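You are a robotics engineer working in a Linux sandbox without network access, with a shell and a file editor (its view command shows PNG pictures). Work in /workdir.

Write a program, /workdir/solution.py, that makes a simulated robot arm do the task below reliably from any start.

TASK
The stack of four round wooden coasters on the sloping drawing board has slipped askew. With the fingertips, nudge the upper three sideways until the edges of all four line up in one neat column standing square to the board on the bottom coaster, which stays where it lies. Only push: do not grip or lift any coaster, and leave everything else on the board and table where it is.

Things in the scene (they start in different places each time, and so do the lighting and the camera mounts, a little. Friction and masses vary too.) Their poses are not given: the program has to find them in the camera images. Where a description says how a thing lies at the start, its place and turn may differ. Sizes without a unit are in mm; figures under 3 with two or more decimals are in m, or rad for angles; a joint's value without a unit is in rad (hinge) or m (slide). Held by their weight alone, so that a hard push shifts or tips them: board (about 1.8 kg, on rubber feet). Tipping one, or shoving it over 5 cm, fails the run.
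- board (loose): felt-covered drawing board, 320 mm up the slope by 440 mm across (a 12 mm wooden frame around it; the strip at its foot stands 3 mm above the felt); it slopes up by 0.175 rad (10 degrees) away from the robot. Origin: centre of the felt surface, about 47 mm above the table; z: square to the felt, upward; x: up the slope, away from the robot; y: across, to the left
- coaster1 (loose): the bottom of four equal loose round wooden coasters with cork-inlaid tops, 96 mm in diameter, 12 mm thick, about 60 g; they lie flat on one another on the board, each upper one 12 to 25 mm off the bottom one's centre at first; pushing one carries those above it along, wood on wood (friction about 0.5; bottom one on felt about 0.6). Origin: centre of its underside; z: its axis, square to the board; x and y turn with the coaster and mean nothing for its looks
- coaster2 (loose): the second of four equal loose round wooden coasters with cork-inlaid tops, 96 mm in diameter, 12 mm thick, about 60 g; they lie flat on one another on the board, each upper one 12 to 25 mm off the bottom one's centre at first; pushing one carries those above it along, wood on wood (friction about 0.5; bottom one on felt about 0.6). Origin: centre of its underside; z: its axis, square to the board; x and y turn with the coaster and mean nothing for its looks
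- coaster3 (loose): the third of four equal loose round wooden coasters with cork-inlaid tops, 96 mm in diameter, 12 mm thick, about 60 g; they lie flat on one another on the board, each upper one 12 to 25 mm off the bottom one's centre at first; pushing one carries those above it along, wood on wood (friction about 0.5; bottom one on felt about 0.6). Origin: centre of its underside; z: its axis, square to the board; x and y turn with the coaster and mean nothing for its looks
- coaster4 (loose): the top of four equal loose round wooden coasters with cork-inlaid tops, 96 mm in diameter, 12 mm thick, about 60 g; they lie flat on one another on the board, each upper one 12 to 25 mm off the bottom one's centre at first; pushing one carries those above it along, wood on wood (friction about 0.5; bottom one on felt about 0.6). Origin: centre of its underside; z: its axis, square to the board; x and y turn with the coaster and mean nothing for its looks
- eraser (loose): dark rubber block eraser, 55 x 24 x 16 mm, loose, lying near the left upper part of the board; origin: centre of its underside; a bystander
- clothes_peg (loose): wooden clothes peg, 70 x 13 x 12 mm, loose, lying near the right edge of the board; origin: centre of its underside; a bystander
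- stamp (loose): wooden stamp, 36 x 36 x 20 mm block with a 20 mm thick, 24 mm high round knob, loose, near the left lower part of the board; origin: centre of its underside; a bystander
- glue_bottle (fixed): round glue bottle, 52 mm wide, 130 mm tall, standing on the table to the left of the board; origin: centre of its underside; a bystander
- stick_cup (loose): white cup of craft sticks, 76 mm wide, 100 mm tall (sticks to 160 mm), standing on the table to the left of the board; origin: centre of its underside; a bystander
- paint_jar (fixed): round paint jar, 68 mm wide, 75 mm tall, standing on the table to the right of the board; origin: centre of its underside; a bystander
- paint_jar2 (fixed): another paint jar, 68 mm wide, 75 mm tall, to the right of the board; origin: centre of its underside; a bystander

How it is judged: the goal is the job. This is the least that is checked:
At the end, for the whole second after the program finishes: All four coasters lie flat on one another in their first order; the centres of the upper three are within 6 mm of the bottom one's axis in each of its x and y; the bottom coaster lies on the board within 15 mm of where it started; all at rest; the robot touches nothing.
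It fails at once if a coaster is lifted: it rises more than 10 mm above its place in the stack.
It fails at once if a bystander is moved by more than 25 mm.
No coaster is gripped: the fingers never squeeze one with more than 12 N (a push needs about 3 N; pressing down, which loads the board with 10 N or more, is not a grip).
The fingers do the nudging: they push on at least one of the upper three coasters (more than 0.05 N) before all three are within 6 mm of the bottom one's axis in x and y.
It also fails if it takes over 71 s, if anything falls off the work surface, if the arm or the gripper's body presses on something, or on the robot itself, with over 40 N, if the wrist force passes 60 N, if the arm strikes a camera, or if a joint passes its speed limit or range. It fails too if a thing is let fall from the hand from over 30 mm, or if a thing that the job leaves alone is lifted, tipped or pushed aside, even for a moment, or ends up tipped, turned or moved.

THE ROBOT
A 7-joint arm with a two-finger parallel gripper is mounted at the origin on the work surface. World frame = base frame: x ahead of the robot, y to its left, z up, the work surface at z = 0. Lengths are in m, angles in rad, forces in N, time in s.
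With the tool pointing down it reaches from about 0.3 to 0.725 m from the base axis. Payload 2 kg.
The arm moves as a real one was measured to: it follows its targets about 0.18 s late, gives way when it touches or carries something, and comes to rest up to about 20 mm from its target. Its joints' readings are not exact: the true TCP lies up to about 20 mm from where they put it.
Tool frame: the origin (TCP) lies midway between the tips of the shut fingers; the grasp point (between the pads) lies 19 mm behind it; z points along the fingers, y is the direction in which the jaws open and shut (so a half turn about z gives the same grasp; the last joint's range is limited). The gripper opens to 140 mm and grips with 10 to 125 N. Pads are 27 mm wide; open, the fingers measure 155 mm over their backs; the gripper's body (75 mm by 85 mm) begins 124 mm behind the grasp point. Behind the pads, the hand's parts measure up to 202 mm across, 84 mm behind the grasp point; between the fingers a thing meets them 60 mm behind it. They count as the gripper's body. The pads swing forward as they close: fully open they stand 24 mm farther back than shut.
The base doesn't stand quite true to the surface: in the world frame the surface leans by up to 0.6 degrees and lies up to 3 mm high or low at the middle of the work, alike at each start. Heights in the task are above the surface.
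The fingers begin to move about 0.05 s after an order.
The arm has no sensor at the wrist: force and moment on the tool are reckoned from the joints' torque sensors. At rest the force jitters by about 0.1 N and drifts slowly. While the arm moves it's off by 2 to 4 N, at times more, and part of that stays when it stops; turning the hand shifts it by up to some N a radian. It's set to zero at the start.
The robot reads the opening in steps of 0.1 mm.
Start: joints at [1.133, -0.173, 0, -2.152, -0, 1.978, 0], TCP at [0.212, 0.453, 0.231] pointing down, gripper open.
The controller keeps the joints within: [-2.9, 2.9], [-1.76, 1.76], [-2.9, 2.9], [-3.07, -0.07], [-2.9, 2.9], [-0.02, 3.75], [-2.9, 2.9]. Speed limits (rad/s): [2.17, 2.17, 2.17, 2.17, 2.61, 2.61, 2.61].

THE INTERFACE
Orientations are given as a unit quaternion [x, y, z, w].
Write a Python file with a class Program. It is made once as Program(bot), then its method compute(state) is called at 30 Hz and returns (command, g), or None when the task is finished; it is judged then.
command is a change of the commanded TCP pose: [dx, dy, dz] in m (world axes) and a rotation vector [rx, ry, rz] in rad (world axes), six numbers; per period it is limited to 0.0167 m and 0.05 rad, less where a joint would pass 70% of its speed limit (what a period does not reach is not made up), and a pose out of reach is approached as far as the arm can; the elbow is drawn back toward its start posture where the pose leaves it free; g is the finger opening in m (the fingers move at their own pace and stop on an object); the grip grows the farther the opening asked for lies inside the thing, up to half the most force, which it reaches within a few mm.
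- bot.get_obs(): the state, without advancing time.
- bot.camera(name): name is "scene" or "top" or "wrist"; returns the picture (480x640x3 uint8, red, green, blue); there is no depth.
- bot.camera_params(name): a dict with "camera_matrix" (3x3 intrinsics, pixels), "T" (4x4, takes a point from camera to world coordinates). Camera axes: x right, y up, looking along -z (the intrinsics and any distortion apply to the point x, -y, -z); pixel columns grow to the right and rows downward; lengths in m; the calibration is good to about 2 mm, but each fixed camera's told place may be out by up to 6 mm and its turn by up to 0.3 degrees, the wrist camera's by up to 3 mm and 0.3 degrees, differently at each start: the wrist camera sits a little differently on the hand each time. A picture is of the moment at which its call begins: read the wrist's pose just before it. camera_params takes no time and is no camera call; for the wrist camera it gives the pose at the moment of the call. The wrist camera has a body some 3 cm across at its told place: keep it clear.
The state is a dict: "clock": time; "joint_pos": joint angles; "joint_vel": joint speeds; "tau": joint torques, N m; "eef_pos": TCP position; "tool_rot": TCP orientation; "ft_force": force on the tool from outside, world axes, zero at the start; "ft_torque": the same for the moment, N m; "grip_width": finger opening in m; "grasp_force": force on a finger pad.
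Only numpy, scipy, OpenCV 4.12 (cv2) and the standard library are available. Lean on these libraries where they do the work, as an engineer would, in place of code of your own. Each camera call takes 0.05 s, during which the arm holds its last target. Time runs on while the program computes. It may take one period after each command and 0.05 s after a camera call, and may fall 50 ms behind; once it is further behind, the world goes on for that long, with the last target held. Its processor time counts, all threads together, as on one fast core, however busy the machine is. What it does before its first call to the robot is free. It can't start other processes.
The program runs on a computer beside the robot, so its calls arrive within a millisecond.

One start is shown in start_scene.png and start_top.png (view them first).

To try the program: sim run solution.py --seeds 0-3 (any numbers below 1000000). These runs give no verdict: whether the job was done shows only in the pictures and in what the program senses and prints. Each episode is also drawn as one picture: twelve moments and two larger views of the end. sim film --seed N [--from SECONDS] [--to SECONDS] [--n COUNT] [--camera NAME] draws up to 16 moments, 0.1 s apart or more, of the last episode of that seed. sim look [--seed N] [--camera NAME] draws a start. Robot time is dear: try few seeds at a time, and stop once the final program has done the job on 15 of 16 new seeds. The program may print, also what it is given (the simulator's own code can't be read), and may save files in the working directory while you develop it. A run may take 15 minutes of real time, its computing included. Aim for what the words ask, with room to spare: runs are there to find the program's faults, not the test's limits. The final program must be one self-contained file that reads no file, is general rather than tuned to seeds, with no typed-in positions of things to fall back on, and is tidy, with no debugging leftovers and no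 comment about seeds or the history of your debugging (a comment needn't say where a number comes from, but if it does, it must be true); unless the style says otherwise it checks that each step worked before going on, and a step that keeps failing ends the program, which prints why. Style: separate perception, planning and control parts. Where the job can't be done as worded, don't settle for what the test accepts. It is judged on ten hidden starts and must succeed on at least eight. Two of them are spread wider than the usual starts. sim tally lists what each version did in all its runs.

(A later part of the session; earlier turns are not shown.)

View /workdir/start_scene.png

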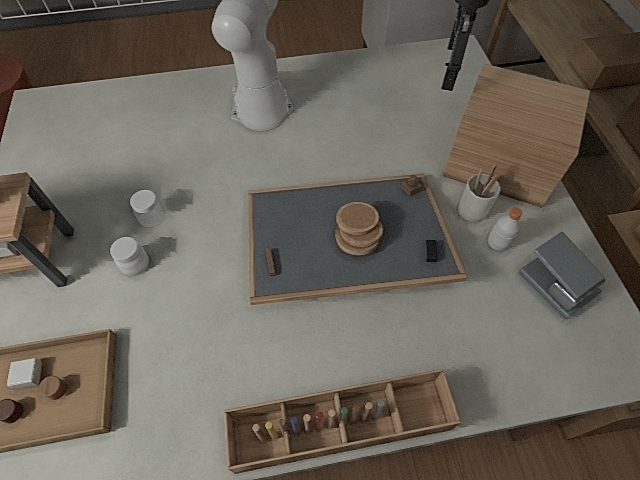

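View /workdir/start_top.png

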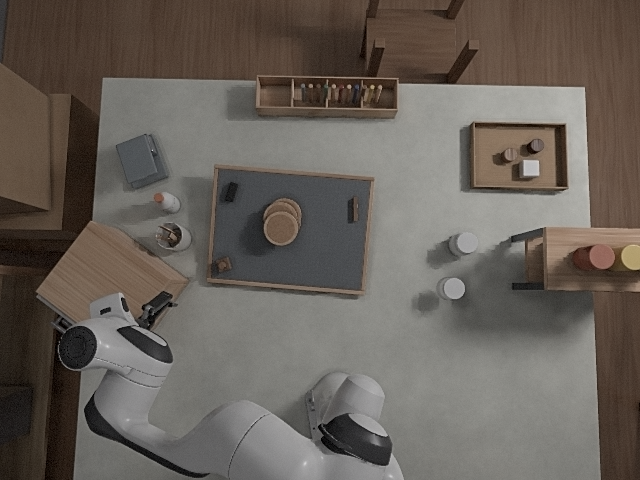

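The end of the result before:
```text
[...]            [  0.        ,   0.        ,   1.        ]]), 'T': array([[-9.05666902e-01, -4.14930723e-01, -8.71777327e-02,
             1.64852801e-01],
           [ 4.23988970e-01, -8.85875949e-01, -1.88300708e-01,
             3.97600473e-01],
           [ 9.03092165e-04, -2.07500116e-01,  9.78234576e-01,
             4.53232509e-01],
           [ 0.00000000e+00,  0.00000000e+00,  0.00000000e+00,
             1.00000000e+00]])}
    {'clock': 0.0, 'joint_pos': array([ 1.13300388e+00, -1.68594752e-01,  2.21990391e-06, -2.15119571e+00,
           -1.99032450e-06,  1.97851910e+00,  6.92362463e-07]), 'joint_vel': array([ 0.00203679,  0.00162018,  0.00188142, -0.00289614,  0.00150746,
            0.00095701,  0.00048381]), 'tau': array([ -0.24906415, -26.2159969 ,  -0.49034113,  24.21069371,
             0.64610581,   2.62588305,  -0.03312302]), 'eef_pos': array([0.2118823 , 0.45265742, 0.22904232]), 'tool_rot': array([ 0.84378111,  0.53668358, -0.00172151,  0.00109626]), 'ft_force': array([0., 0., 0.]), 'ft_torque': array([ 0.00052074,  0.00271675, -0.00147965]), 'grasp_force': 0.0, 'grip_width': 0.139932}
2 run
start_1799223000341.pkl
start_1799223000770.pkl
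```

```bash
cd /workdir; cat > dev/common.py <<'E'
import cv2
import numpy as np
from scipy.spatial.transform import Rotation as Rot
SLOPE=0.175; FELT_Z=0.047; FELT=(0.320,0.440); FRAME=0.012
class View:
    def __init__(s,img,params):
        s.img=img; s.K=np.array(params['camera_matrix']); s.T=np.array(params['T'])
    def project(s,p):
        c=(p-s.T[:3,3])@s.T[:3,:3]
        return np.stack([s.K[0,2]+s.K[0,0]*c[...,0]/-c[...,2], s.K[1,2]+s.K[1,1]*c[...,1]/c[...,2]],-1)
def woodness(img):
    f=cv2.GaussianBlur(img.astype(np.float32),(0,0),0.8)
    return (f[...,0]-f[...,2])/(f[...,0]+f[...,2]+10)
def board_rot(yaw): return Rot.from_euler('ZY',[yaw,-SLOPE]).as_matrix()
def rectify(view,ch,origin,R,half,res):
    a=np.arange(-half[0],half[0]+res/2,res); b=np.arange(-half[1],half[1]+res/2,res)
    P=origin+a[:,None,None]*R[:,0]+b[None,:,None]*R[:,1]
    uv=view.project(P).astype(np.float32)
    return cv2.remap(ch,uv[...,0],uv[...,1],cv2.INTER_LINEAR),P
def find_board(view):
    w=np.clip(woodness(view.img),0,0.2); res=0.004
    n0,n1=round(FELT[0]/res),round(FELT[1]/res); f=3
    t=np.ones((n0+4*f+1,n1+4*f+1),np.float32)*0; t[f:-f,f:-f]=1; t[2*f:-2*f,2*f:-2*f]=0
    o=np.array([0.52,0,FELT_Z]); best=None
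    for step,span,half in ((0.04,0.7,(0.45,0.65)),(0.008,0.04,(0.22,0.28))):
        y0=0 if best is None else best[1]
        best=None
        for yaw in y0+np.arange(-span,span+1e-6,step):
            m,P=rectify(view,w,o,board_rot(yaw),half,res)
            _,sc,_,(j,i)=cv2.minMaxLoc(cv2.matchTemplate(m,t,cv2.TM_CCOEFF_NORMED))
            if best is None or sc>best[0]: best=(sc,yaw,P[i+t.shape[0]//2,j+t.shape[1]//2])
        c=view.T[:3,3]; o=c+(best[2]-c)*(FELT_Z-c[2])/(best[2][2]-c[2])
    return best[0],best[1],o
def find_stack(view,o,R):
    res=0.002
    m,P=rectify(view,np.clip(woodness(view.img),0,0.2),o+0.03*R[:,2],R,(0.15,0.21),res)
    k=cv2.getStructuringElement(cv2.MORPH_ELLIPSE,(61,61)).astype(np.float32)
    _,sc,_,(j,i)=cv2.minMaxLoc(cv2.filter2D(m,-1,k/k.sum(),borderType=cv2.BORDER_CONSTANT))
    return sc,P[i,j]-0.03*R[:,2]
E
cat > dev/t1.py <<'E'
import sys,glob,pickle,time; sys.path.insert(0,'dev')
from common import *
for f in sorted(glob.glob('data/start*')):
    d=pickle.load(open(f,'rb'))
    for n in ('top','scene'):
        v=View(d[n][1],d[n][0]); t=time.time(); sc,yaw,o=find_board(v); print(n,sc,yaw,o,find_stack(v,o,board_rot(yaw)),time.time()-t)
    R=Rot.from_quat(d['st']['tool_rot']).as_matrix(); T=d['wrist'][0]['T']
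    print(R.T@(T[:3,3]-d['st']['eef_pos']),R.T@T[:3,:3])
E
python3 dev/t1.py
```

```text
top 0.42539548873901367 -0.20399999999999952 [0.49177903 0.01259626 0.047     ] (0.16658970713615417, array([0.49959076, 0.02119194, 0.04804465])) 0.2995026111602783
scene 0.4881080687046051 -0.20399999999999952 [0.4863891  0.01851827 0.047     ] (0.1842898279428482, array([0.49612944, 0.02671496, 0.04839287])) 0.2667999267578125
[-0.07071673 -0.01925289 -0.22390344] [[ 5.15955112e-05 -9.77379831e-01 -2.11491519e-01]
 [-9.99999589e-01 -2.41935986e-04  8.74114780e-04]
 [-9.05509566e-04  2.11491387e-01 -9.77379442e-01]]
top 0.3818066120147705 0.22800000000000087 [0.49450876 0.16035043 0.047     ] (0.1819029003381729, array([0.48536839, 0.15617641, 0.04525892])) 0.27672553062438965
scene 0.4241009056568146 0.22800000000000087 [0.50266789 0.15092275 0.047     ] (0.1928614377975464, array([0.49736449, 0.14763904, 0.04595535])) 0.2596468925476074
[-0.07071082 -0.01925603 -0.22390934] [[ 4.71554136e-05 -9.77378934e-01 -2.11495667e-01]
 [-9.99999591e-01 -2.37000524e-04  8.72282292e-04]
 [-9.02674921e-04  2.11495539e-01 -9.77378546e-01]]
```

```bash
cd /workdir; cat dev/common.py > dev/explore.py; cat >> dev/explore.py <<'E'
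import pickle,time
class Program:
    def __init__(s,bot):
        s.bot=bot; s.gen=None; s.g=0.14; s.log=[]; s.shots=[]
    def compute(s,st):
        s.st=st
        if s.gen is None:
            s.p=st['eef_pos'].copy(); s.R=Rot.from_quat(st['tool_rot']); s.gen=s.run()
        c=next(s.gen,None)
        s.log.append((st,s.p.copy(),s.R.as_quat(),s.g))
        if c is None:
            pickle.dump((s.log,s.shots,s.info),open('/workdir/data/ex_%d.pkl'%int(time.time()*1000),'wb')); return None
        return c,s.g
    def step(s,p,R):
        c=np.r_[p-s.p,(R*s.R.inv()).as_rotvec()]; s.p=p; s.R=R; return c
    def move(s,p,R,v=0.25,w=1.1):
        p0,R0=s.p,s.R; rv=(R*R0.inv()).as_rotvec()
        n=int(30*max(0.3,1.5*np.linalg.norm(p-p0)/v,1.5*np.linalg.norm(rv)/w))
        for i in range(1,n+1):
            u=i/n; u=u*u*(3-2*u)
            yield s.step(p0+u*(p-p0),Rot.from_rotvec(u*rv)*R0)
    def wait(s,t):
        for i in range(int(t*30)): yield np.zeros(6)
    def shot(s,n='wrist'):
        st=s.bot.get_obs(); pr=s.bot.camera_params(n); im=s.bot.camera(n); s.shots.append((n,st,pr,im))
        print(n,round(st['clock'],2),'err',np.round((st['eef_pos']-s.p)*1000,1),np.round(np.degrees((Rot.from_quat(st['tool_rot'])*s.R.inv()).as_rotvec()),2),st['grip_width'],np.round(st['ft_force'],1),np.round(st['joint_pos'],2))
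        return View(im,pr)
    def run(s):
        v=s.shot('top'); s.shot('scene')
        sc,yaw,o=find_board(v); B=board_rot(yaw); _,c=find_stack(v,o,B); n=B[:,2]; s.info=(o,yaw,c)
        tool=lambda a: Rot.from_matrix(B)*Rot.from_euler('ZX',[a,np.pi])
        yield from s.move(c+0.19*n,tool(1.2))
        for a in (1.57,0,-1.57):
            R=tool(a); x=R.as_matrix()[:,0]
            yield from s.move(c+0.10*n-0.07*x,R); yield from s.wait(0.6); s.shot(); yield from s.wait(0.5); s.shot()
            yield from s.move(c+0.085*n,R); yield from s.wait(0.8); s.shot()
        s.shot('top'); s.shot('scene')
        for g in (0.12,0.10):
            s.g=g; yield from s.wait(0.8); s.shot()
        for k in range(6):
            yield from s.move(s.p+0.002*B[:,0],s.R); yield from s.wait(0.4); s.shot()
E
sim run dev/explore.py --seeds 1
```

```text
seed 1: ran (22.38 s, 0.1 s of it while the program computed)
  peaks (forces smoothed over 0.04 s; joint_speed as a share of its limit): {'wrist_N': 2.2, 'joint_speed': 0.46}
  printed:
    top 0.0 err [0. 0. 0.] [0. 0. 0.] 0.139932 [0. 0. 0.] [ 1.13 -0.17  0.   -2.15  0.    1.98 -0.  ]
    scene 0.05 err [ 0. -0.  0.] [ 0. -0.  0.] 0.139932 [-0.   0.   0.1] [ 1.13 -0.17 -0.   -2.15 -0.    1.98 -0.  ]
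    wrist 3.77 err [-6.  -2.  -1.8] [-0.42  1.24 -0.7 ] 0.139932 [ 1.2  4.  -1.6] [ 0.58 -0.28 -0.42 -2.53 -0.17  2.41 -1.5 ]
    wrist 4.32 err [-5.6 -2.1  0.4] [-0.31  1.11 -0.69] 0.139932 [ 0.7  4.1 -1.5] [ 0.52 -0.28 -0.35 -2.53 -0.14  2.41 -1.52]
    wrist 5.57 err [-5.6 -3.9 -2.1] [-0.61  1.25  0.45] 0.139932 [1.4 3.  1.9] [ 0.48 -0.23 -0.17 -2.54 -0.09  2.46 -1.42]
    wrist 8.35 err [ 2.5  0.8 -3.1] [-0.32  0.53  1.11] 0.139932 [-0.1 -0.1  1.2] [ 0.23 -0.44  0.11 -2.74  0.05  2.46  0.06]
    wrist 8.9 err [ 2.7  0.1 -3. ] [-0.23  0.55  0.85] 0.139932 [-0.9  0.3  1.7] [ 0.23 -0.44  0.11 -2.74  0.05  2.46  0.06]
    wrist 10.15 err [-7.3 -1.6 -3.9] [0.12 0.83 0.72] 0.139932 [-3.1  0.6  0.9] [ 0.24 -0.23  0.08 -2.55  0.02  2.48  0.07]
    wrist 12.93 err [-0.7 -0.2 -3.9] [ 0.15 -0.57  0.94] 0.139932 [-4.2  3.7  1.1] [ 0.25 -0.23  0.23 -2.51  0.02  2.47  1.79]
    wrist 13.48 err [-0.8 -0.1 -3.3] [ 0.24 -0.55  0.9 ] 0.139932 [-3.9  3.5  1.5] [ 0.28 -0.23  0.2  -2.51  0.01  2.47  1.79]
    wrist 14.73 err [-2.6 -1.3 -0.4] [-0.2   0.97 -0.8 ] 0.139932 [-3.5  4.5 -0.3] [ 0.27 -0.22  0.05 -2.53 -0.01  2.47  1.68]
    top 14.78 err [-2.6 -1.3 -0.4] [-0.2   0.97 -0.79] 0.139932 [-3.6  4.4 -0.3] [ 0.27 -0.22  0.05 -2.53 -0.01  2.47  1.68]
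    scene 14.83 err [-2.6 -1.2 -0.4] [-0.21  0.97 -0.77] 0.139932 [-3.5  4.6 -0.4] [ 0.27 -0.22  0.05 -2.53 -0.01  2.47  1.68]
    wrist 15.68 err [-2.9 -0.3 -0.4] [-0.28  0.94 -0.57] 0.12006 [-3.8  3.9 -0.9] [ 0.27 -0.22  0.05 -2.53 -0.01  2.47  1.68]
    wrist 16.53 err [-2.9 -0.2 -0.4] [-0.31  0.93 -0.45] 0.10005 [-4.6  3.8 -0.7] [ 0.28 -0.22  0.05 -2.53 -0.01  2.47  1.68]
    wrist 17.28 err [-4.8 -0.8 -0.7] [-0.31  0.93 -0.41] 0.10005 [-4.9  3.8 -0.5] [ 0.28 -0.22  0.04 -2.53 -0.01  2.47  1.68]
    wrist 18.03 err [-6.6 -1.5 -1.1] [-0.31  0.93 -0.38] 0.10005 [-5.   4.2 -0.5] [ 0.29 -0.22  0.04 -2.53 -0.02  2.47  1.68]
    wrist 18.78 err [-8.6 -2.1 -1.6] [-0.32  0.95 -0.37] 0.10005 [-5.   3.9 -0.4] [ 0.29 -0.22  0.03 -2.53 -0.02  2.47  1.68]
    wrist 19.53 err [-10.   -2.6  -2.2] [-0.33  0.98 -0.36] 0.10005 [-4.5  3.3 -0.4] [ 0.29 -0.22  0.03 -2.53 -0.02  2.47  1.68]
    wrist 20.28 err [-9.8 -2.5 -2.3] [-0.31  0.94 -0.35] 0.10005 [-4.9  2.6 -1. ] [ 0.29 -0.21  0.03 -2.52 -0.02  2.47  1.68]
    wrist 21.03 err [-9.6 -2.4 -2.3] [-0.29  0.89 -0.35] 0.10005 [-5.   1.6 -0.3] [ 0.3  -0.21  0.03 -2.52 -0.02  2.47  1.68]
seed 1 drawn, picture: /workdir/pics/film_3_1.png
1 run
```

```bash
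cd /workdir; python3 -c "
import cv2,numpy as np,pickle,glob
log,shots,info=pickle.load(open(sorted(glob.glob('data/ex_*'))[-1],'rb'))
ims=[shots[i][3][...,::-1] for i in (3,4,6,7,9,10,11,12,14)]
cv2.imwrite('m.png',np.vstack([np.hstack(ims[i:i+3]) for i in (0,3,6)]))
cv2.imwrite('z.png',cv2.resize(ims[2][100:400,150:550],None,fx=3,fy=3,interpolation=cv2.INTER_CUBIC))"
```

View /workdir/m.png

View /workdir/z.png

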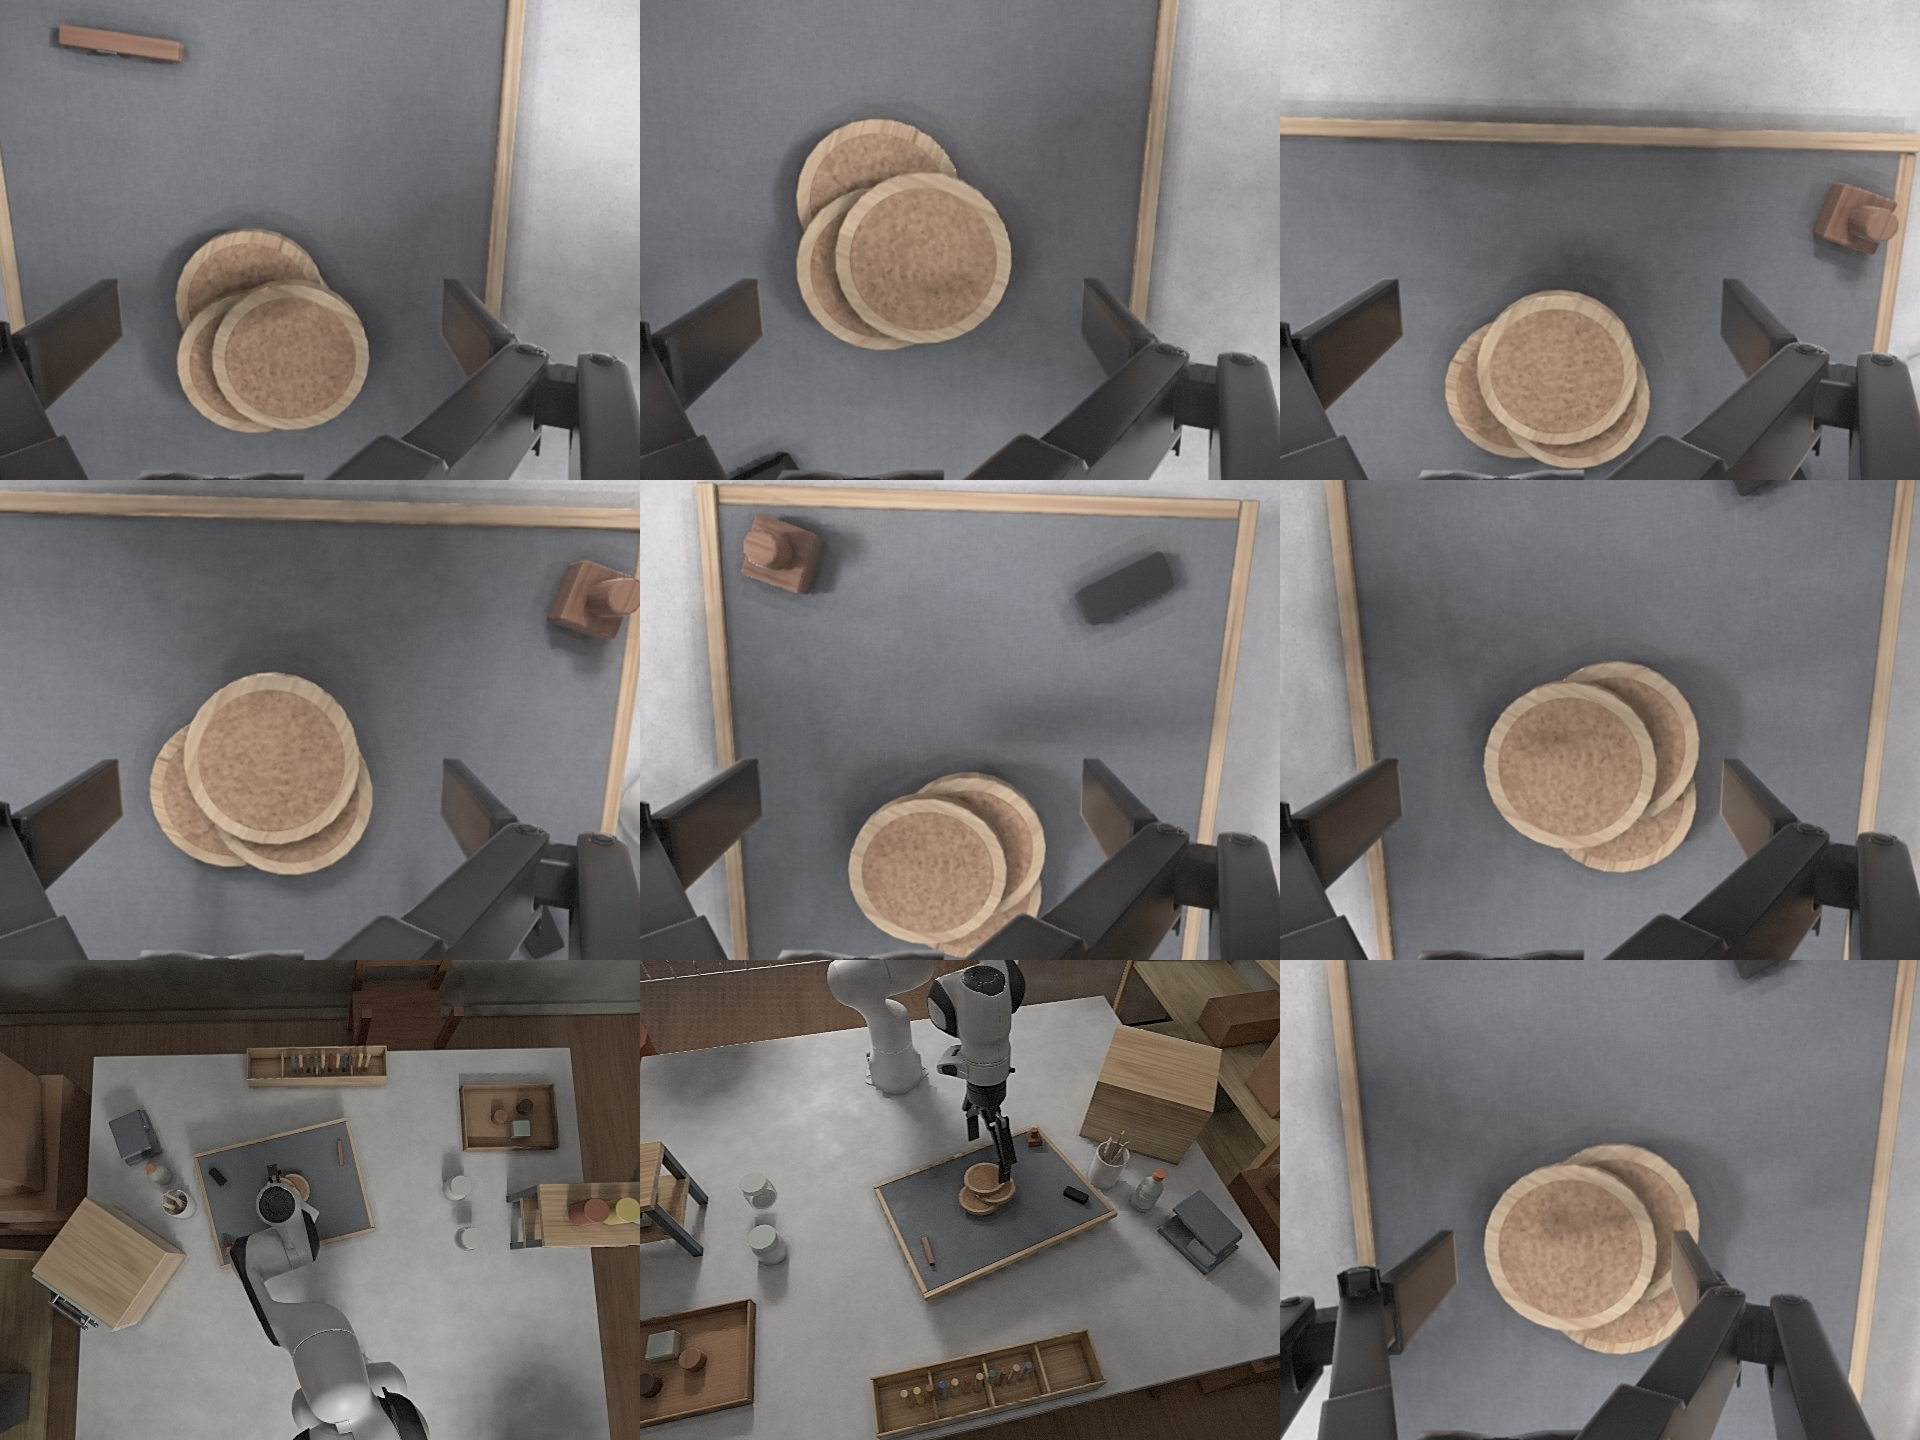

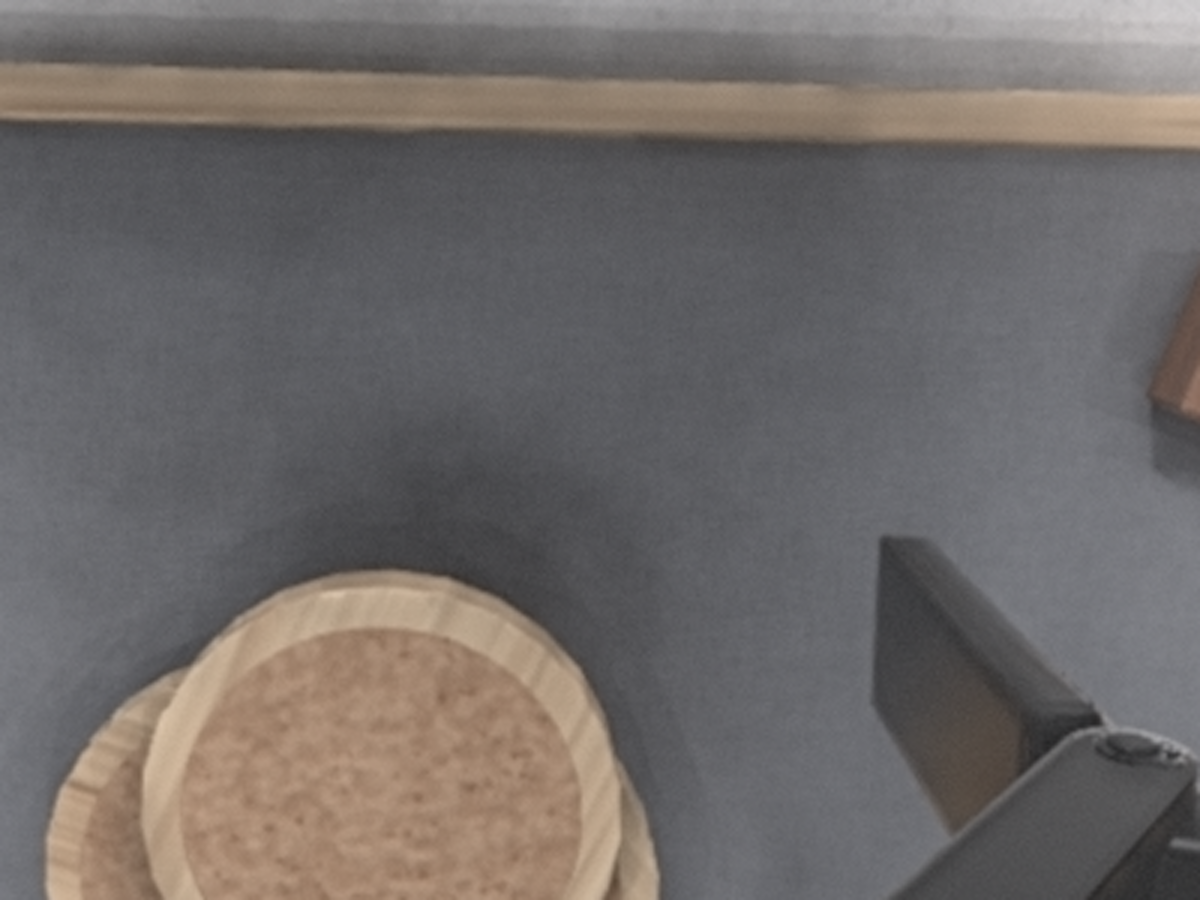

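```bash
cd /workdir; cat > dev/kin.py <<'E'
import numpy as np
from scipy.spatial.transform import Rotation as Rot
DH=[(0,.333,0),(0,0,-np.pi/2),(0,.316,np.pi/2),(.0825,0,np.pi/2),(-.0825,.384,-np.pi/2),(0,0,np.pi/2),(.088,0,np.pi/2)]
def frames(q):
    T=np.eye(4);o=[]
    for (a,d,al),t in zip(DH,q):
        ca,sa,c,s=np.cos(al),np.sin(al),np.cos(t),np.sin(t)
        T=T@np.array([[c,-s,0,a],[s*ca,c*ca,-sa,-d*sa],[s*sa,c*sa,ca,d*ca],[0,0,0,1]]);o.append(T)
    return o
E
cat > dev/t2.py <<'E'
import sys,glob,pickle; sys.path.insert(0,'dev')
from kin import *
np.set_printoptions(precision=3,suppress=True,linewidth=200)
log,shots,info=pickle.load(open(sorted(glob.glob('data/ex_*'))[-1],'rb'))
for i in (0,200,400):
    st=log[i][0];T=frames(st['joint_pos'])[-1]
    print(T[:3,:3].T@(st['eef_pos']-T[:3,3])*1000,Rot.from_matrix(T[:3,:3].T@Rot.from_quat(st['tool_rot']).as_matrix()).as_rotvec())
for i in range(60,len(log),4):
    st,p,q,g=log[i]; F=frames(st['joint_pos'])
    J=np.array([np.r_[np.cross(f[:3,2],st['eef_pos']-f[:3,3]),f[:3,2]] for f in F]).T
    e=np.r_[p-st['eef_pos'],(Rot.from_quat(q)*Rot.from_quat(st['tool_rot']).inv()).as_rotvec()]
    print('%.2f'%st['clock'],(p*1000).round(1),(st['eef_pos']*1000).round(1),(np.linalg.pinv(J)@e*1000).round(1),(st['joint_vel']*1000).round(0),st['grip_width'])
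E
python3 dev/t2.py
```

```text
[  0.     -0.    350.866] [ 0. -0. -0.]
[  0.     -0.    350.866] [ 0.  0. -0.]
[ -0.      0.    350.866] [-0. -0. -0.]
2.20 [444.2 160.  232.2] [424.  184.2 230.3] [-21.2 -21.3 -41.4 -20.2 -35.9  43.8 -84. ] [-234.    4. -135.   -6.  -18.  118. -484.] 0.139932
2.33 [450.8 151.6 232.3] [435.1 168.7 230.9] [-14.5 -13.7 -29.  -15.3 -29.   39.2 -62.2] [-207.    3.  -80.    2.    2.   91. -382.] 0.139932
2.47 [453.1 148.7 232.4] [443.  156.9 231.8] [ -7.1  -8.6 -14.5 -13.4 -20.4  33.7 -36.6] [-177.   -2.  -10.    0.    2.   60. -260.] 0.139932
2.60 [456.4 142.  223.1] [447.6 149.4 232.6] [ -0.2   1.  -23.5 -28.8 -20.5  54.  -65.9] [ -98.   -1.    3.   -4.    2.   33. -142.] 0.139932
2.73 [464.1 125.9 201.2] [450.3 145.3 231. ] [   3.4   21.2  -63.   -58.9  -31.4  103.2 -158.7] [-110.   20.    1. -103.   -2.  175. -407.] 0.139932
2.87 [473.3 106.8 174.9] [454.9 137.9 220. ] [   3.9   46.1  -97.3  -72.6  -36.2  138.3 -228.9] [-136.  133. -158. -230.   -2.  422. -867.] 0.139932
3.00 [480.9  90.8 152.9] [462.8 121.7 197.2] [   6.6   63.8  -97.8  -56.2  -29.2  135.8 -229.9] [ -116.   282.  -346.  -262.    -3.   574. -1145.] 0.139932
3.13 [484.2  84.  143.7] [471.3 100.3 170.1] [  10.    52.5  -59.7  -25.1  -10.5   92.5 -148.7] [ -117.   354.  -308.  -178.    -1.   511. -1032.] 0.139932
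3.27 [484.2  84.  143.7] [476.4  83.5 149.1] [  9.2  16.9 -15.9  -6.3   1.   42.9 -52. ] [-135.  271.  -52.  -50.   66.  241. -529.] 0.139932
3.40 [484.2  84.  143.7] [478.1  78.5 140.6] [  6.3  -4.5  -1.6  -4.9   1.2  26.5 -18.6] [ -62.   87.   49.    0.   62.   55. -141.] 0.139932
3.53 [484.2  84.  143.7] [478.  80. 140.] [  3.5  -6.3  -1.7  -5.1   0.2  25.3 -13.2] [-110.   -4.  143.   -1.   64.    8.  -44.] 0.139932
3.67 [484.2  84.  143.7] [478.   81.7 141.2] [  2.1  -3.9  -3.7  -5.4   0.5  26.1 -13.9] [-132.    1.  148.    3.   62.    1.  -47.] 0.139932
3.85 [484.2  84.  143.7] [478.3  82.  142.5] [  2.2  -0.8  -4.1  -5.8   1.   27.4 -13.6] [-134.    3.  126.    3.   56.   -0.  -49.] 0.139932
3.98 [484.2  84.  143.7] [478.5  81.7 143.2] [  2.8   0.8  -3.8  -6.    1.6  28.  -13.2] [-95.  -1.  96.  -1.  44.  -1. -39.] 0.139932
4.12 [484.2  84.  143.7] [478.6  81.8 143.8] [  2.9   2.1  -3.6  -6.2   1.4  28.6 -12.9] [-115.    6.  116.    3.   53.   -0.  -42.] 0.139932
4.25 [484.2  84.  143.7] [478.6  81.9 144.1] [  2.8   2.7  -3.7  -6.4   1.5  29.2 -13.1] [-118.    9.  118.   -0.   52.   -0.  -39.] 0.139932
4.43 [482.1  94.8 141.4] [478.4  81.9 144. ] [ 11.7   7.   11.2 -10.4   3.4  37.    9.6] [-96.  13.  95.   2.  36.  -0. -29.] 0.139932
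4.57 [475.9 127.  134.5] [478.   84.  143.7] [ 36.5  20.1  53.4 -21.3   7.7  58.   75.5] [-53.  25. 164.  -7.  70.  26.   1.] 0.139932
4.70 [471.2 151.5 129.3] [475.5 101.4 141.7] [ 40.5  31.1  68.1 -19.2   6.1  63.4 110.8] [  1.  95. 431. -41. 100. 131. 272.] 0.139932
4.83 [471.  152.8 129. ] [470.1 130.2 136.1] [16.6 22.4 29.  -7.5  4.5 44.8 56.9] [ 45. 163. 445.  -6.  48. 127. 402.] 0.139932
4.97 [471.  152.8 129. ] [465.2 149.4 129.8] [-1.2  5.6  1.8 -5.6  3.4 31.9 19.3] [  1. 106. 159.  -1.  26.  59. 109.] 0.139932
5.10 [471.  152.8 129. ] [464.3 151.7 126.7] [-3.8 -2.3 -0.9 -5.6  1.6 27.6 15.1] [-21.  18.  -1.  -0.  19.   5.  -1.] 0.139932
5.23 [471.  152.8 129. ] [464.9 150.1 126.6] [-1.8 -2.6  1.3 -5.6  0.8 27.3 14.5] [-33.  -1.  -0.  -1.  11.   5.  -2.] 0.139932
5.37 [471.  152.8 129. ] [465.3 148.8 126.6] [-0.2 -2.4  2.8 -5.6  0.4 27.2 13.7] [-44.   0.  31.  -0.  14.  -1.   0.] 0.139932
5.50 [471.  152.8 129. ] [465.4 148.7 126.7] [ 0.2 -2.2  2.8 -5.7  0.3 27.3 12.1] [-49.   1.  60.  -2.  20.  -1.   0.] 0.139932
5.68 [470.5 152.7 129. ] [465.3 149.2 126.9] [-1.3 -3.3  3.1 -7.1  0.7 27.5 19.5] [-44.  -2.  45.   1.  15.   2.   1.] 0.139932
5.82 [468.6 152.3 129. ] [465.2 149.4 127. ] [ -6.5  -8.8   8.4 -13.    1.4  27.6  59.4] [-49.   1.  49.  -1.  37.  -0.   1.] 0.139932
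5.95 [465.5 151.6 129.2] [465.3 149.2 127.1] [-13.4 -18.3  16.6 -22.9   0.8  27.8 114.9] [-86.  -1.  78.   2.  33.  -3. 222.] 0.139932
6.08 [461.3 150.6 129.3] [465.1 148.9 127.1] [-18.8 -31.1  22.6 -35.5   2.2  27.8 159.6] [-108.   -3.  115.  -13.   27.   -0.  469.] 0.139932
6.22 [456.2 149.4 129.5] [463.3 148.8 125.6] [-23.5 -46.5  26.4 -47.8   4.6  27.7 194.1] [-127.   -3.  140.  -42.   36.   -1.  663.] 0.139932
6.35 [450.4 148.1 129.7] [459.8 148.5 123.9] [-27.4 -60.5  29.3 -57.5   7.5  27.2 220. ] [-145.  -61.  162.  -83.   45.    1.  806.] 0.139932
6.48 [444.2 146.6 130. ] [455.1 148.  123.4] [-31.  -68.6  32.3 -63.3  11.   26.3 238.4] [-158. -114.  173. -114.   61.   -2.  915.] 0.139932
6.62 [437.7 145.1 130.2] [449.5 147.2 123.8] [-34.1 -71.8  35.4 -65.7  14.7  24.9 249.3] [-169. -149.  183. -141.   74.    1.  990.] 0.139932
6.75 [431.2 143.6 130.4] [443.4 146.2 124.6] [-36.4 -72.4  37.9 -65.6  18.4  22.8 252.7] [-168. -169.  192. -154.   85.    2. 1031.] 0.139932
6.88 [424.9 142.1 130.7] [437.  145.2 125.3] [-37.5 -71.7  39.4 -63.8  21.8  20.1 248.5] [-171. -176.  188. -159.   95.   -3. 1039.] 0.139932
7.02 [418.8 140.7 130.9] [430.7 144.2 125.8] [-37.3 -70.3  39.5 -60.8  24.4  16.8 237.3] [-161. -173.  183. -154.  102.   -0. 1012.] 0.139932
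7.15 [413.4 139.5 131.1] [424.7 143.1 126.3] [-35.6 -67.8  38.1 -56.6  25.8  13.2 219.2] [-144. -164.  170. -146.  106.    7.  954.] 0.139932
7.28 [408.7 138.4 131.3] [419.2 142.  126.7] [-32.3 -63.9  35.1 -51.3  25.8   9.5 194.6] [-127. -155.  148. -134.  100.    1.  866.] 0.139932
7.42 [405.  137.5 131.4] [414.3 141.  127.1] [-27.5 -58.2  30.4 -44.8  23.9   6.  163.6] [-103. -142.  119. -119.   86.    1.  749.] 0.139932
7.55 [402.5 136.9 131.5] [410.2 140.  127.5] [-21.3 -50.6  24.  -37.2  20.1   3.3 126.3] [ -72. -118.   88. -101.   67.    2.  606.] 0.139932
7.68 [401.3 136.7 131.5] [407.1 139.  127.9] [-13.7 -40.9  15.9 -28.6  14.2   1.7  82.6] [-39. -96.  49. -74.  37.   2. 430.] 0.139932
7.82 [401.3 136.7 131.5] [405.  138.2 128.2] [ -6.3 -31.1   8.1 -20.5   8.1   1.3  42.2] [  2. -57.   0. -46.   1.  -2. 226.] 0.139932
7.95 [401.3 136.7 131.5] [404.1 137.6 128.4] [ -3.2 -25.8   4.9 -16.3   5.7   1.2  25.8] [ -1. -19.   0. -17.  -1.   3.  71.] 0.139932
8.08 [401.3 136.7 131.5] [403.8 137.5 128.5] [ -2.2 -24.4   3.8 -15.3   4.9   1.2  20.6] [-3. -2.  1. -4. -2. -2. 22.] 0.139932
8.22 [401.3 136.7 131.5] [403.8 137.5 128.5] [ -1.8 -24.4   3.4 -15.2   4.6   1.2  18.4] [ 2. -3.  1. -2. -3. -1. 14.] 0.139932
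8.35 [401.3 136.7 131.5] [403.8 137.5 128.5] [ -1.5 -24.4   3.1 -15.2   4.4   1.2  17.2] [ 1. -2. -0.  1. -1.  2.  9.] 0.139932
8.53 [401.3 136.7 131.5] [403.8 137.5 128.5] [ -1.3 -24.4   2.9 -15.2   4.3   1.2  16. ] [ 2.  1. -1. -2. -0. -2.  5.] 0.139932
8.67 [401.3 136.7 131.5] [403.8 137.4 128.5] [ -1.1 -24.4   2.8 -15.2   4.1   1.2  15.3] [ 1.  2. -2.  3. -2.  2.  7.] 0.139932
8.80 [401.3 136.7 131.5] [403.9 137.1 128.5] [ -0.7 -24.3   3.4 -15.2   3.8   1.3  15.3] [  1.   0. -10.   1.  -0.  -2.  -2.] 0.139932
8.98 [406.4 137.9 131.4] [404.  136.8 128.5] [-2.8 -5.5  5.4 -0.4  0.1  5.2 16.5] [ 19.  -3. -30.  -1.   2.  -1.  -0.] 0.139932
9.12 [436.1 144.7 130.3] [404.  136.9 128.6] [-15.9 102.4   7.4  85.1 -13.7  27.6  17.9] [ 12.  -3. -20.   1.   4.  -4.   2.] 0.139932
9.25 [465.8 151.6 129.2] [409.7 138.  130.8] [-25.8 198.9   9.  159.4 -24.2  43.1  19.5] [  3. 220. -30. 246. -68.  80.  21.] 0.139932
9.38 [471.  152.8 129. ] [430.9 143.7 136.4] [-19.2 156.7   7.5 121.  -19.9  26.3  20.4] [ -1. 547. -48. 544. -78.  55.  24.] 0.139932
9.52 [471.  152.8 129. ] [451.9 149.5 135.7] [-11.2  77.2   7.   56.8 -16.5  14.2  22.5] [  0. 500. -46. 395. -32.  19.   2.] 0.139932
9.65 [471.  152.8 129. ] [460.9 151.4 128.9] [ -6.8  25.9   7.2  23.5 -15.3   8.7  24.1] [  3. 249. -24. 141. -20.  24.   0.] 0.139932
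9.78 [471.  152.8 129. ] [462.8 151.4 124.7] [ -5.1   6.8   7.2  13.8 -14.1   6.9  24.7] [  1.  52.  -3.  27. -11.   0.   1.] 0.139932
9.92 [471.  152.8 129. ] [463.2 151.2 124.5] [ -4.6   5.3   7.1  12.7 -13.    6.9  24.4] [ 5.  0. -6. 10. -6. -0.  8.] 0.139932
10.05 [471.  152.8 129. ] [463.6 151.2 124.9] [ -4.4   5.4   7.   11.9 -12.5   6.9  24.1] [ 16.  -1. -18.   6.  -4.   2.   5.] 0.139932
10.23 [470.9 153.  129. ] [463.7 151.3 125. ] [ -4.8   5.4   7.8  11.8 -12.2   6.8  28.8] [ 21.   0. -18.   3.  -9.  -0.   7.] 0.139932
10.37 [470.5 154.5 129.3] [463.7 151.4 125.1] [ -7.6   4.9  13.9  12.3 -10.5   6.   63.4] [ 11.  -2. -12.  -4.  -5.  -1.  54.] 0.139932
10.50 [469.7 157.3 129.9] [463.6 151.9 125.1] [-11.3   4.   22.7  13.1  -8.1   4.4 112.3] [ 17.   2.  -1.   6.  -5.   0. 256.] 0.139932
10.63 [468.7 161.1 130.8] [463.5 153.3 125.4] [-14.6   2.9  32.   13.9  -6.3   2.1 160.4] [ 28.  -1.   2.   9.  -5.  -3. 479.] 0.139932
10.77 [467.4 165.9 131.8] [463.4 155.6 126. ] [-17.1   1.7  40.5  14.7  -4.9  -0.9 202.8] [ -1.   1.  55.   8.  -2.   2. 689.] 0.139932
10.90 [465.9 171.3 133. ] [462.9 160.1 126.8] [-20.    0.7  45.7  15.8  -2.7  -4.6 234.9] [  3.  -1. 102.  17.   0.  -2. 883.] 0.139932
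11.03 [464.3 177.2 134.3] [461.8 166.6 127.8] [-23.4  -0.1  47.6  17.1  -0.5  -8.9 256.9] [  -2.    1.  122.   21.    0.    3. 1025.] 0.139932
11.17 [462.6 183.5 135.7] [460.6 173.8 128.9] [-26.3  -0.6  47.9  18.7   1.4 -13.5 270.8] [  -0.    0.  128.   22.    1.    3. 1122.] 0.139932
11.30 [460.9 189.8 137. ] [459.4 181.1 130.1] [-28.   -0.9  47.4  20.3   3.  -18.3 277.1] [ -25.    0.  145.   22.    2.   -4. 1177.] 0.139932
11.43 [459.2 196.  138.4] [458.5 187.7 131.4] [-28.1  -1.   46.3  22.    5.3 -23.3 275.9] [ -42.    1.  150.   26.    1.    1. 1193.] 0.139932
11.57 [457.6 201.9 139.7] [457.8 193.8 132.8] [-27.   -0.9  44.5  23.6   7.2 -28.2 267.2] [ -37.   -1.  142.   27.    3.    3. 1180.] 0.139932
11.70 [456.1 207.4 140.9] [457.1 199.7 134.1] [-25.2  -0.5  41.3  25.    8.4 -32.6 250.4] [ -26.   -2.  129.   28.   -1.   -3. 1130.] 0.139932
11.83 [454.8 212.1 141.9] [456.3 205.5 135.5] [-22.8   0.   36.8  26.    8.8 -36.4 225.7] [ -10.    0.  104.   27.   -3.   -4. 1042.] 0.139932
11.97 [453.7 216.  142.8] [455.  210.4 136.6] [-19.8   0.7  30.7  26.    8.6 -36.6 192.6] [ -2.  -1.  74.  32.  -1. -32. 917.] 0.139932
12.10 [453.  218.7 143.4] [453.8 214.4 137.6] [-15.8   1.5  23.4  24.8   7.8 -34.3 151.6] [ -1.   3.  57.  30.  -2. -32. 750.] 0.139932
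12.23 [452.6 220.2 143.7] [453.  217.  138.6] [-10.7   2.   15.4  22.9   6.5 -31.6 102.9] [  0.   1.  30.  22.   0. -21. 546.] 0.139932
12.37 [452.5 220.4 143.7] [452.8 218.1 139.2] [ -4.9   2.4   7.6  20.9   4.7 -29.   51.8] [  2.   1.   5.  12.   2. -16. 304.] 0.139932
12.50 [452.5 220.4 143.7] [452.9 218.2 139.5] [ -1.8   2.6   4.4  19.8   3.7 -27.8  27.2] [-1.  0.  0.  5.  2. -3. 99.] 0.139932
12.63 [452.5 220.4 143.7] [452.8 218.5 139.5] [ -1.1   2.7   3.   19.7   3.3 -27.6  19.4] [ 9. -1.  3. -1.  1. -2. 41.] 0.139932
12.77 [452.5 220.4 143.7] [452.3 219.4 139.6] [ -1.9   2.9   2.1  19.7   1.9 -27.3  16.6] [ 56.   0. -47.   1.   1.  -4.  18.] 0.139932
12.90 [452.5 220.4 143.7] [451.9 220.1 139.7] [ -2.8   3.3   2.3  19.7  -1.1 -27.   16.9] [ 70.   1. -68.   1.  -3.  -2.   8.] 0.139932
13.08 [452.5 220.4 143.7] [451.8 220.4 140. ] [ -3.4   3.9   3.1  19.7  -3.7 -26.5  18.2] [ 51.   4. -51.  -2. -10.  -1.  11.] 0.139932
13.22 [452.5 220.4 143.7] [451.7 220.4 140.1] [ -3.4   4.2   3.2  19.7  -4.  -26.2  18.3] [ 54.   1. -57.  -1. -20.  -2.  15.] 0.139932
13.35 [452.5 220.4 143.7] [451.7 220.3 140.2] [ -3.4   4.6   3.3  19.7  -4.  -26.   18.3] [ 61.   1. -61.  -2. -22.  -1.  16.] 0.139932
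13.48 [452.9 219.1 143.4] [451.7 220.4 140.4] [ -4.4   4.7   1.4  18.4  -3.8 -24.7  15.2] [ 59.   2. -62.  -0. -19.  -2.  15.] 0.139932
13.67 [459.5 195.  138.2] [451.7 220.2 140.6] [-22.2  -0.4 -33.2  -4.7   0.3  -6.2 -40.2] [ 33.   2. -53.   2. -15.  -4.  -0.] 0.139932
13.80 [468.1 163.4 131.3] [455.1 213.  140.5] [ -38.3   -5.5  -70.5  -31.9    6.5   17.6 -109.4] [  -0.   10. -260.  -12.  -63.    1.  -77.] 0.139932
13.93 [471.  152.8 129. ] [461.8 189.1 137. ] [-27.9  -1.7 -52.4 -26.6   2.4  24.3 -88.7] [ -58.   25. -452.  -71.   -8.   -1. -444.] 0.139932
14.07 [471.  152.8 129. ] [467.4 160.5 131.4] [ -5.2  -1.8 -12.8 -14.   -1.8  23.6 -31.4] [-112.   38. -245.  -36.   -4.   -4. -288.] 0.139932
14.20 [471.  152.8 129. ] [468.9 150.1 128.7] [  3.8  -5.    0.9 -11.5  -1.8  23.5 -13.3] [  4.  15. -11.  -1.  -7.  -2.  -4.] 0.139932
14.33 [471.  152.8 129. ] [468.6 150.7 128.5] [  3.1  -5.3   0.  -11.4  -1.3  23.5 -13.1] [10. -0.  0.  3. -4. -0. -1.] 0.139932
14.47 [471.  152.8 129. ] [468.5 151.2 128.5] [  2.5  -5.3  -0.6 -11.4  -1.   23.5 -12.9] [ 7.  1.  1.  0. -4.  1.  4.] 0.139932
14.60 [471.  152.8 129. ] [468.4 151.4 128.5] [  2.3  -5.3  -0.9 -11.4  -0.6  23.5 -12.8] [ 4. -2. -1. -1. -2. -0. -2.] 0.139932
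14.73 [471.  152.8 129. ] [468.4 151.5 128.5] [  2.1  -5.3  -1.2 -11.4  -0.3  23.5 -12.7] [ 2.  1.  1.  0. -2.  0.  1.] 0.139932
15.02 [471.  152.8 129. ] [468.3 151.8 128.5] [  1.8  -5.3  -1.6 -11.4   0.   23.5 -12.6] [-1.  3.  3.  2. -0.  3.  1.] 0.12212999999999999
15.15 [471.  152.8 129. ] [468.3 151.8 128.5] [  1.7  -5.3  -1.8 -11.4   0.3  23.5 -12.6] [ 5.  3. -4. -1. -1. -0.  1.] 0.12006
15.28 [471.  152.8 129. ] [468.2 152.  128.5] [  1.5  -5.3  -2.  -11.4   0.5  23.5 -12.5] [ 1. -1.  1.  3. -1.  0.  1.] 0.12006
15.42 [471.  152.8 129. ] [468.2 152.2 128.5] [  1.3  -5.3  -2.3 -11.4   0.7  23.5 -12.4] [ 7. -1. -0.  2. -0. -2.  0.] 0.12006
15.55 [471.  152.8 129. ] [468.1 152.3 128.5] [  1.1  -5.3  -2.5 -11.4   0.9  23.5 -12.4] [ 3.  1. -3.  2. -2.  2.  0.] 0.12006
15.68 [471.  152.8 129. ] [468.1 152.5 128.5] [  0.9  -5.3  -2.8 -11.4   1.1  23.5 -12.3] [ 4. -3. -2.  1. -0.  1. -1.] 0.12006
15.87 [471.  152.8 129. ] [468.  152.7 128.5] [  0.7  -5.3  -3.  -11.4   1.4  23.5 -12.2] [ 7. -1.  1.  0. -3.  1. -0.] 0.102258
16.00 [471.  152.8 129. ] [468.  152.7 128.5] [  0.6  -5.3  -3.1 -11.4   1.5  23.5 -12.1] [ 7. -1. -5. -2. -5. -0. -0.] 0.10005
16.13 [471.  152.8 129. ] [468.  152.7 128.5] [  0.6  -5.2  -3.1 -11.4   1.5  23.5 -11.8] [ 8. -0. -8.  1. -3.  2.  1.] 0.10005
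16.27 [471.  152.8 129. ] [468.  152.7 128.5] [  0.6  -5.2  -3.  -11.4   1.4  23.5 -11.5] [  9.  -2. -11.   3.  -2.   3.   3.] 0.10005
16.40 [471.  152.8 129. ] [468.  152.7 128.5] [  0.6  -5.2  -2.9 -11.4   1.4  23.5 -11.2] [  5.   2. -12.   2.  -1.  -0.  -4.] 0.10005
16.53 [471.  152.8 129. ] [468.  152.7 128.5] [  0.5  -5.   -2.9 -11.2   1.3  23.5 -10.9] [  8.  -1. -10.   1.  -1.  -0.  -1.] 0.10005
16.72 [472.1 153.1 129.2] [468.  152.7 128.6] [  0.3  -2.1  -2.9  -7.6   1.1  22.8 -10.7] [ 3. -1. -8.  1. -3. -1.  1.] 0.10005
16.85 [472.9 153.3 129.3] [468.  152.6 128.6] [  0.2   0.1  -2.9  -4.9   1.   22.3 -10.6] [ 4. -0. -9.  0. -4. -2. -1.] 0.10005
16.98 [472.9 153.3 129.3] [468.1 152.5 128.6] [  0.3   0.1  -2.8  -4.9   1.1  22.3 -10.4] [  8.  -2. -10.  -2.  -3.  -1.  -2.] 0.10005
17.12 [472.9 153.3 129.3] [468.1 152.4 128.6] [  0.4   0.1  -2.7  -4.9   1.1  22.3 -10.1] [ 2. -1. -4. -2. -3.  2.  1.] 0.10005
17.25 [472.9 153.3 129.3] [468.1 152.4 128.6] [ 0.3  0.1 -2.6 -4.9  1.  22.3 -9.9] [ 7.  0. -7. -1. -1.  2. -4.] 0.10005
17.43 [473.7 153.5 129.5] [468.1 152.5 128.6] [ 0.2  2.3 -2.7 -2.2  0.9 21.8 -9.8] [ 3.  1. -4.  4.  1.  3. -2.] 0.10005
17.57 [474.7 153.7 129.6] [468.1 152.4 128.6] [ 0.   5.2 -2.7  1.3  0.7 21.2 -9.7] [  4.   1. -12.  -1.  -4.  -0.  -1.] 0.10005
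17.70 [474.8 153.7 129.7] [468.1 152.3 128.6] [ 0.1  5.4 -2.6  1.6  0.8 21.1 -9.6] [ 5.  0. -7.  1.  0. -3. -2.] 0.10005
17.83 [474.8 153.7 129.7] [468.2 152.3 128.6] [ 0.2  5.4 -2.5  1.6  0.8 21.1 -9.4] [ 4.  2. -8.  1. -3. -2. -0.] 0.10005
17.97 [474.8 153.7 129.7] [468.2 152.2 128.6] [ 0.2  5.4 -2.5  1.6  0.8 21.1 -9.2] [ 6.  0. -2.  1. -3.  1. -2.] 0.10005
18.15 [475.3 153.8 129.7] [468.2 152.3 128.6] [ 0.1  6.8 -2.5  3.2  0.7 20.8 -9.1] [ 3.  0. -4. -3. -1.  3.  2.] 0.10005
18.28 [476.5 154.1 130. ] [468.2 152.3 128.6] [-0.1 10.1 -2.6  7.2  0.5 20.1 -9.1] [ 6.  4. -4. -2. -1.  0.  0.] 0.10005
18.42 [476.7 154.2 130. ] [468.2 152.2 128.6] [-0.1 10.7 -2.5  8.   0.5 19.9 -9. ] [ 2. -2. -5.  0. -2. -2. -2.] 0.10005
18.55 [476.7 154.2 130. ] [468.2 152.1 128.5] [ 0.  10.5 -2.4  8.   0.5 19.9 -8.9] [ 3.  3. -6. -1. -2.  1. -1.] 0.10005
18.68 [476.7 154.2 130. ] [468.2 152.  128.4] [ 0.  10.3 -2.4  8.1  0.5 19.9 -8.8] [ 2.  5. -3.  1.  0. -2. -3.] 0.10005
18.87 [476.9 154.2 130. ] [468.1 152.1 128.4] [-0.  10.9 -2.4  8.9  0.5 19.7 -8.6] [ 7. -1. -6. -1. -4. -0. -1.] 0.10005
19.00 [478.1 154.5 130.3] [468.1 152.1 128.4] [-0.2 14.2 -2.5 12.8  0.3 19.  -8.7] [ 1.  1. -2. -3.  0. -2.  3.] 0.10005
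19.13 [478.6 154.6 130.4] [468.1 152.  128.3] [-0.2 15.4 -2.5 14.5  0.3 18.7 -8.7] [ 6.  2. -3.  4. -4. -4. -0.] 0.10005
19.27 [478.6 154.6 130.4] [468.3 152.  128.2] [-0.1 14.6 -2.3 14.   0.4 18.7 -8.6] [ 2.  8. -7.  8. -1. -1.  1.] 0.10005
19.40 [478.6 154.6 130.4] [468.5 152.  128.2] [-0.1 13.9 -2.3 13.3  0.4 18.7 -8.5] [ 5.  4. -6.  2.  1. -0. -2.] 0.10005
19.53 [478.7 154.6 130.4] [468.6 152.  128.1] [-0.1 13.6 -2.3 13.1  0.3 18.6 -8.4] [ 0.  3. -3.  1. -2.  1. -1.] 0.10005
19.72 [479.7 154.9 130.6] [468.6 152.1 128.1] [-0.2 16.4 -2.4 16.6  0.2 17.9 -8.4] [-2. -1. -2.  2. -2. -1. -2.] 0.10005
19.85 [480.5 155.1 130.7] [469.  152.1 128.3] [-0.3 18.1 -2.4 18.4  0.2 17.4 -8.5] [-1. 10. -3. 13. -2.  1. -1.] 0.10005
19.98 [480.5 155.1 130.7] [469.9 152.4 128.6] [-0.2 16.3 -2.3 15.9  0.2 17.4 -8.4] [ 1. 13. -5. 19.  1.  0. -0.] 0.10005
20.12 [480.5 155.1 130.7] [470.6 152.5 128.6] [-0.1 14.3 -2.2 14.   0.3 17.4 -8.3] [ 3. 13. -6.  8. -4. -1.  1.] 0.10005
20.25 [480.5 155.1 130.7] [470.8 152.6 128.4] [-0.1 13.3 -2.2 13.2  0.3 17.4 -8.3] [ 2.  2. -6.  4. -2.  2. -1.] 0.10005
20.43 [481.3 155.2 130.8] [470.8 152.6 128.4] [-0.2 15.2 -2.3 15.8  0.2 16.8 -8.3] [-1.  0. -3. -3. -0.  2. -0.] 0.10005
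20.57 [482.4 155.5 131. ] [471.  152.7 128.5] [-0.3 17.8 -2.4 18.9  0.1 16.2 -8.4] [ 4.  5. -2. 10.  1.  3.  1.] 0.10005
20.70 [482.5 155.5 131. ] [471.8 152.9 128.8] [-0.3 16.6 -2.3 16.9  0.1 16.1 -8.4] [ 3. 13. -5. 18. -1. -1.  3.] 0.10005
20.83 [482.5 155.5 131. ] [472.6 153.1 129. ] [-0.2 14.6 -2.2 14.6  0.2 16.1 -8.3] [ 3. 13. -1. 14. -1.  1.  3.] 0.10005
20.97 [482.5 155.5 131. ] [472.9 153.1 128.8] [-0.1 13.3 -2.1 13.7  0.2 16.1 -8.2] [ 3.  9.  0.  4. -1. -1. -1.] 0.10005
```

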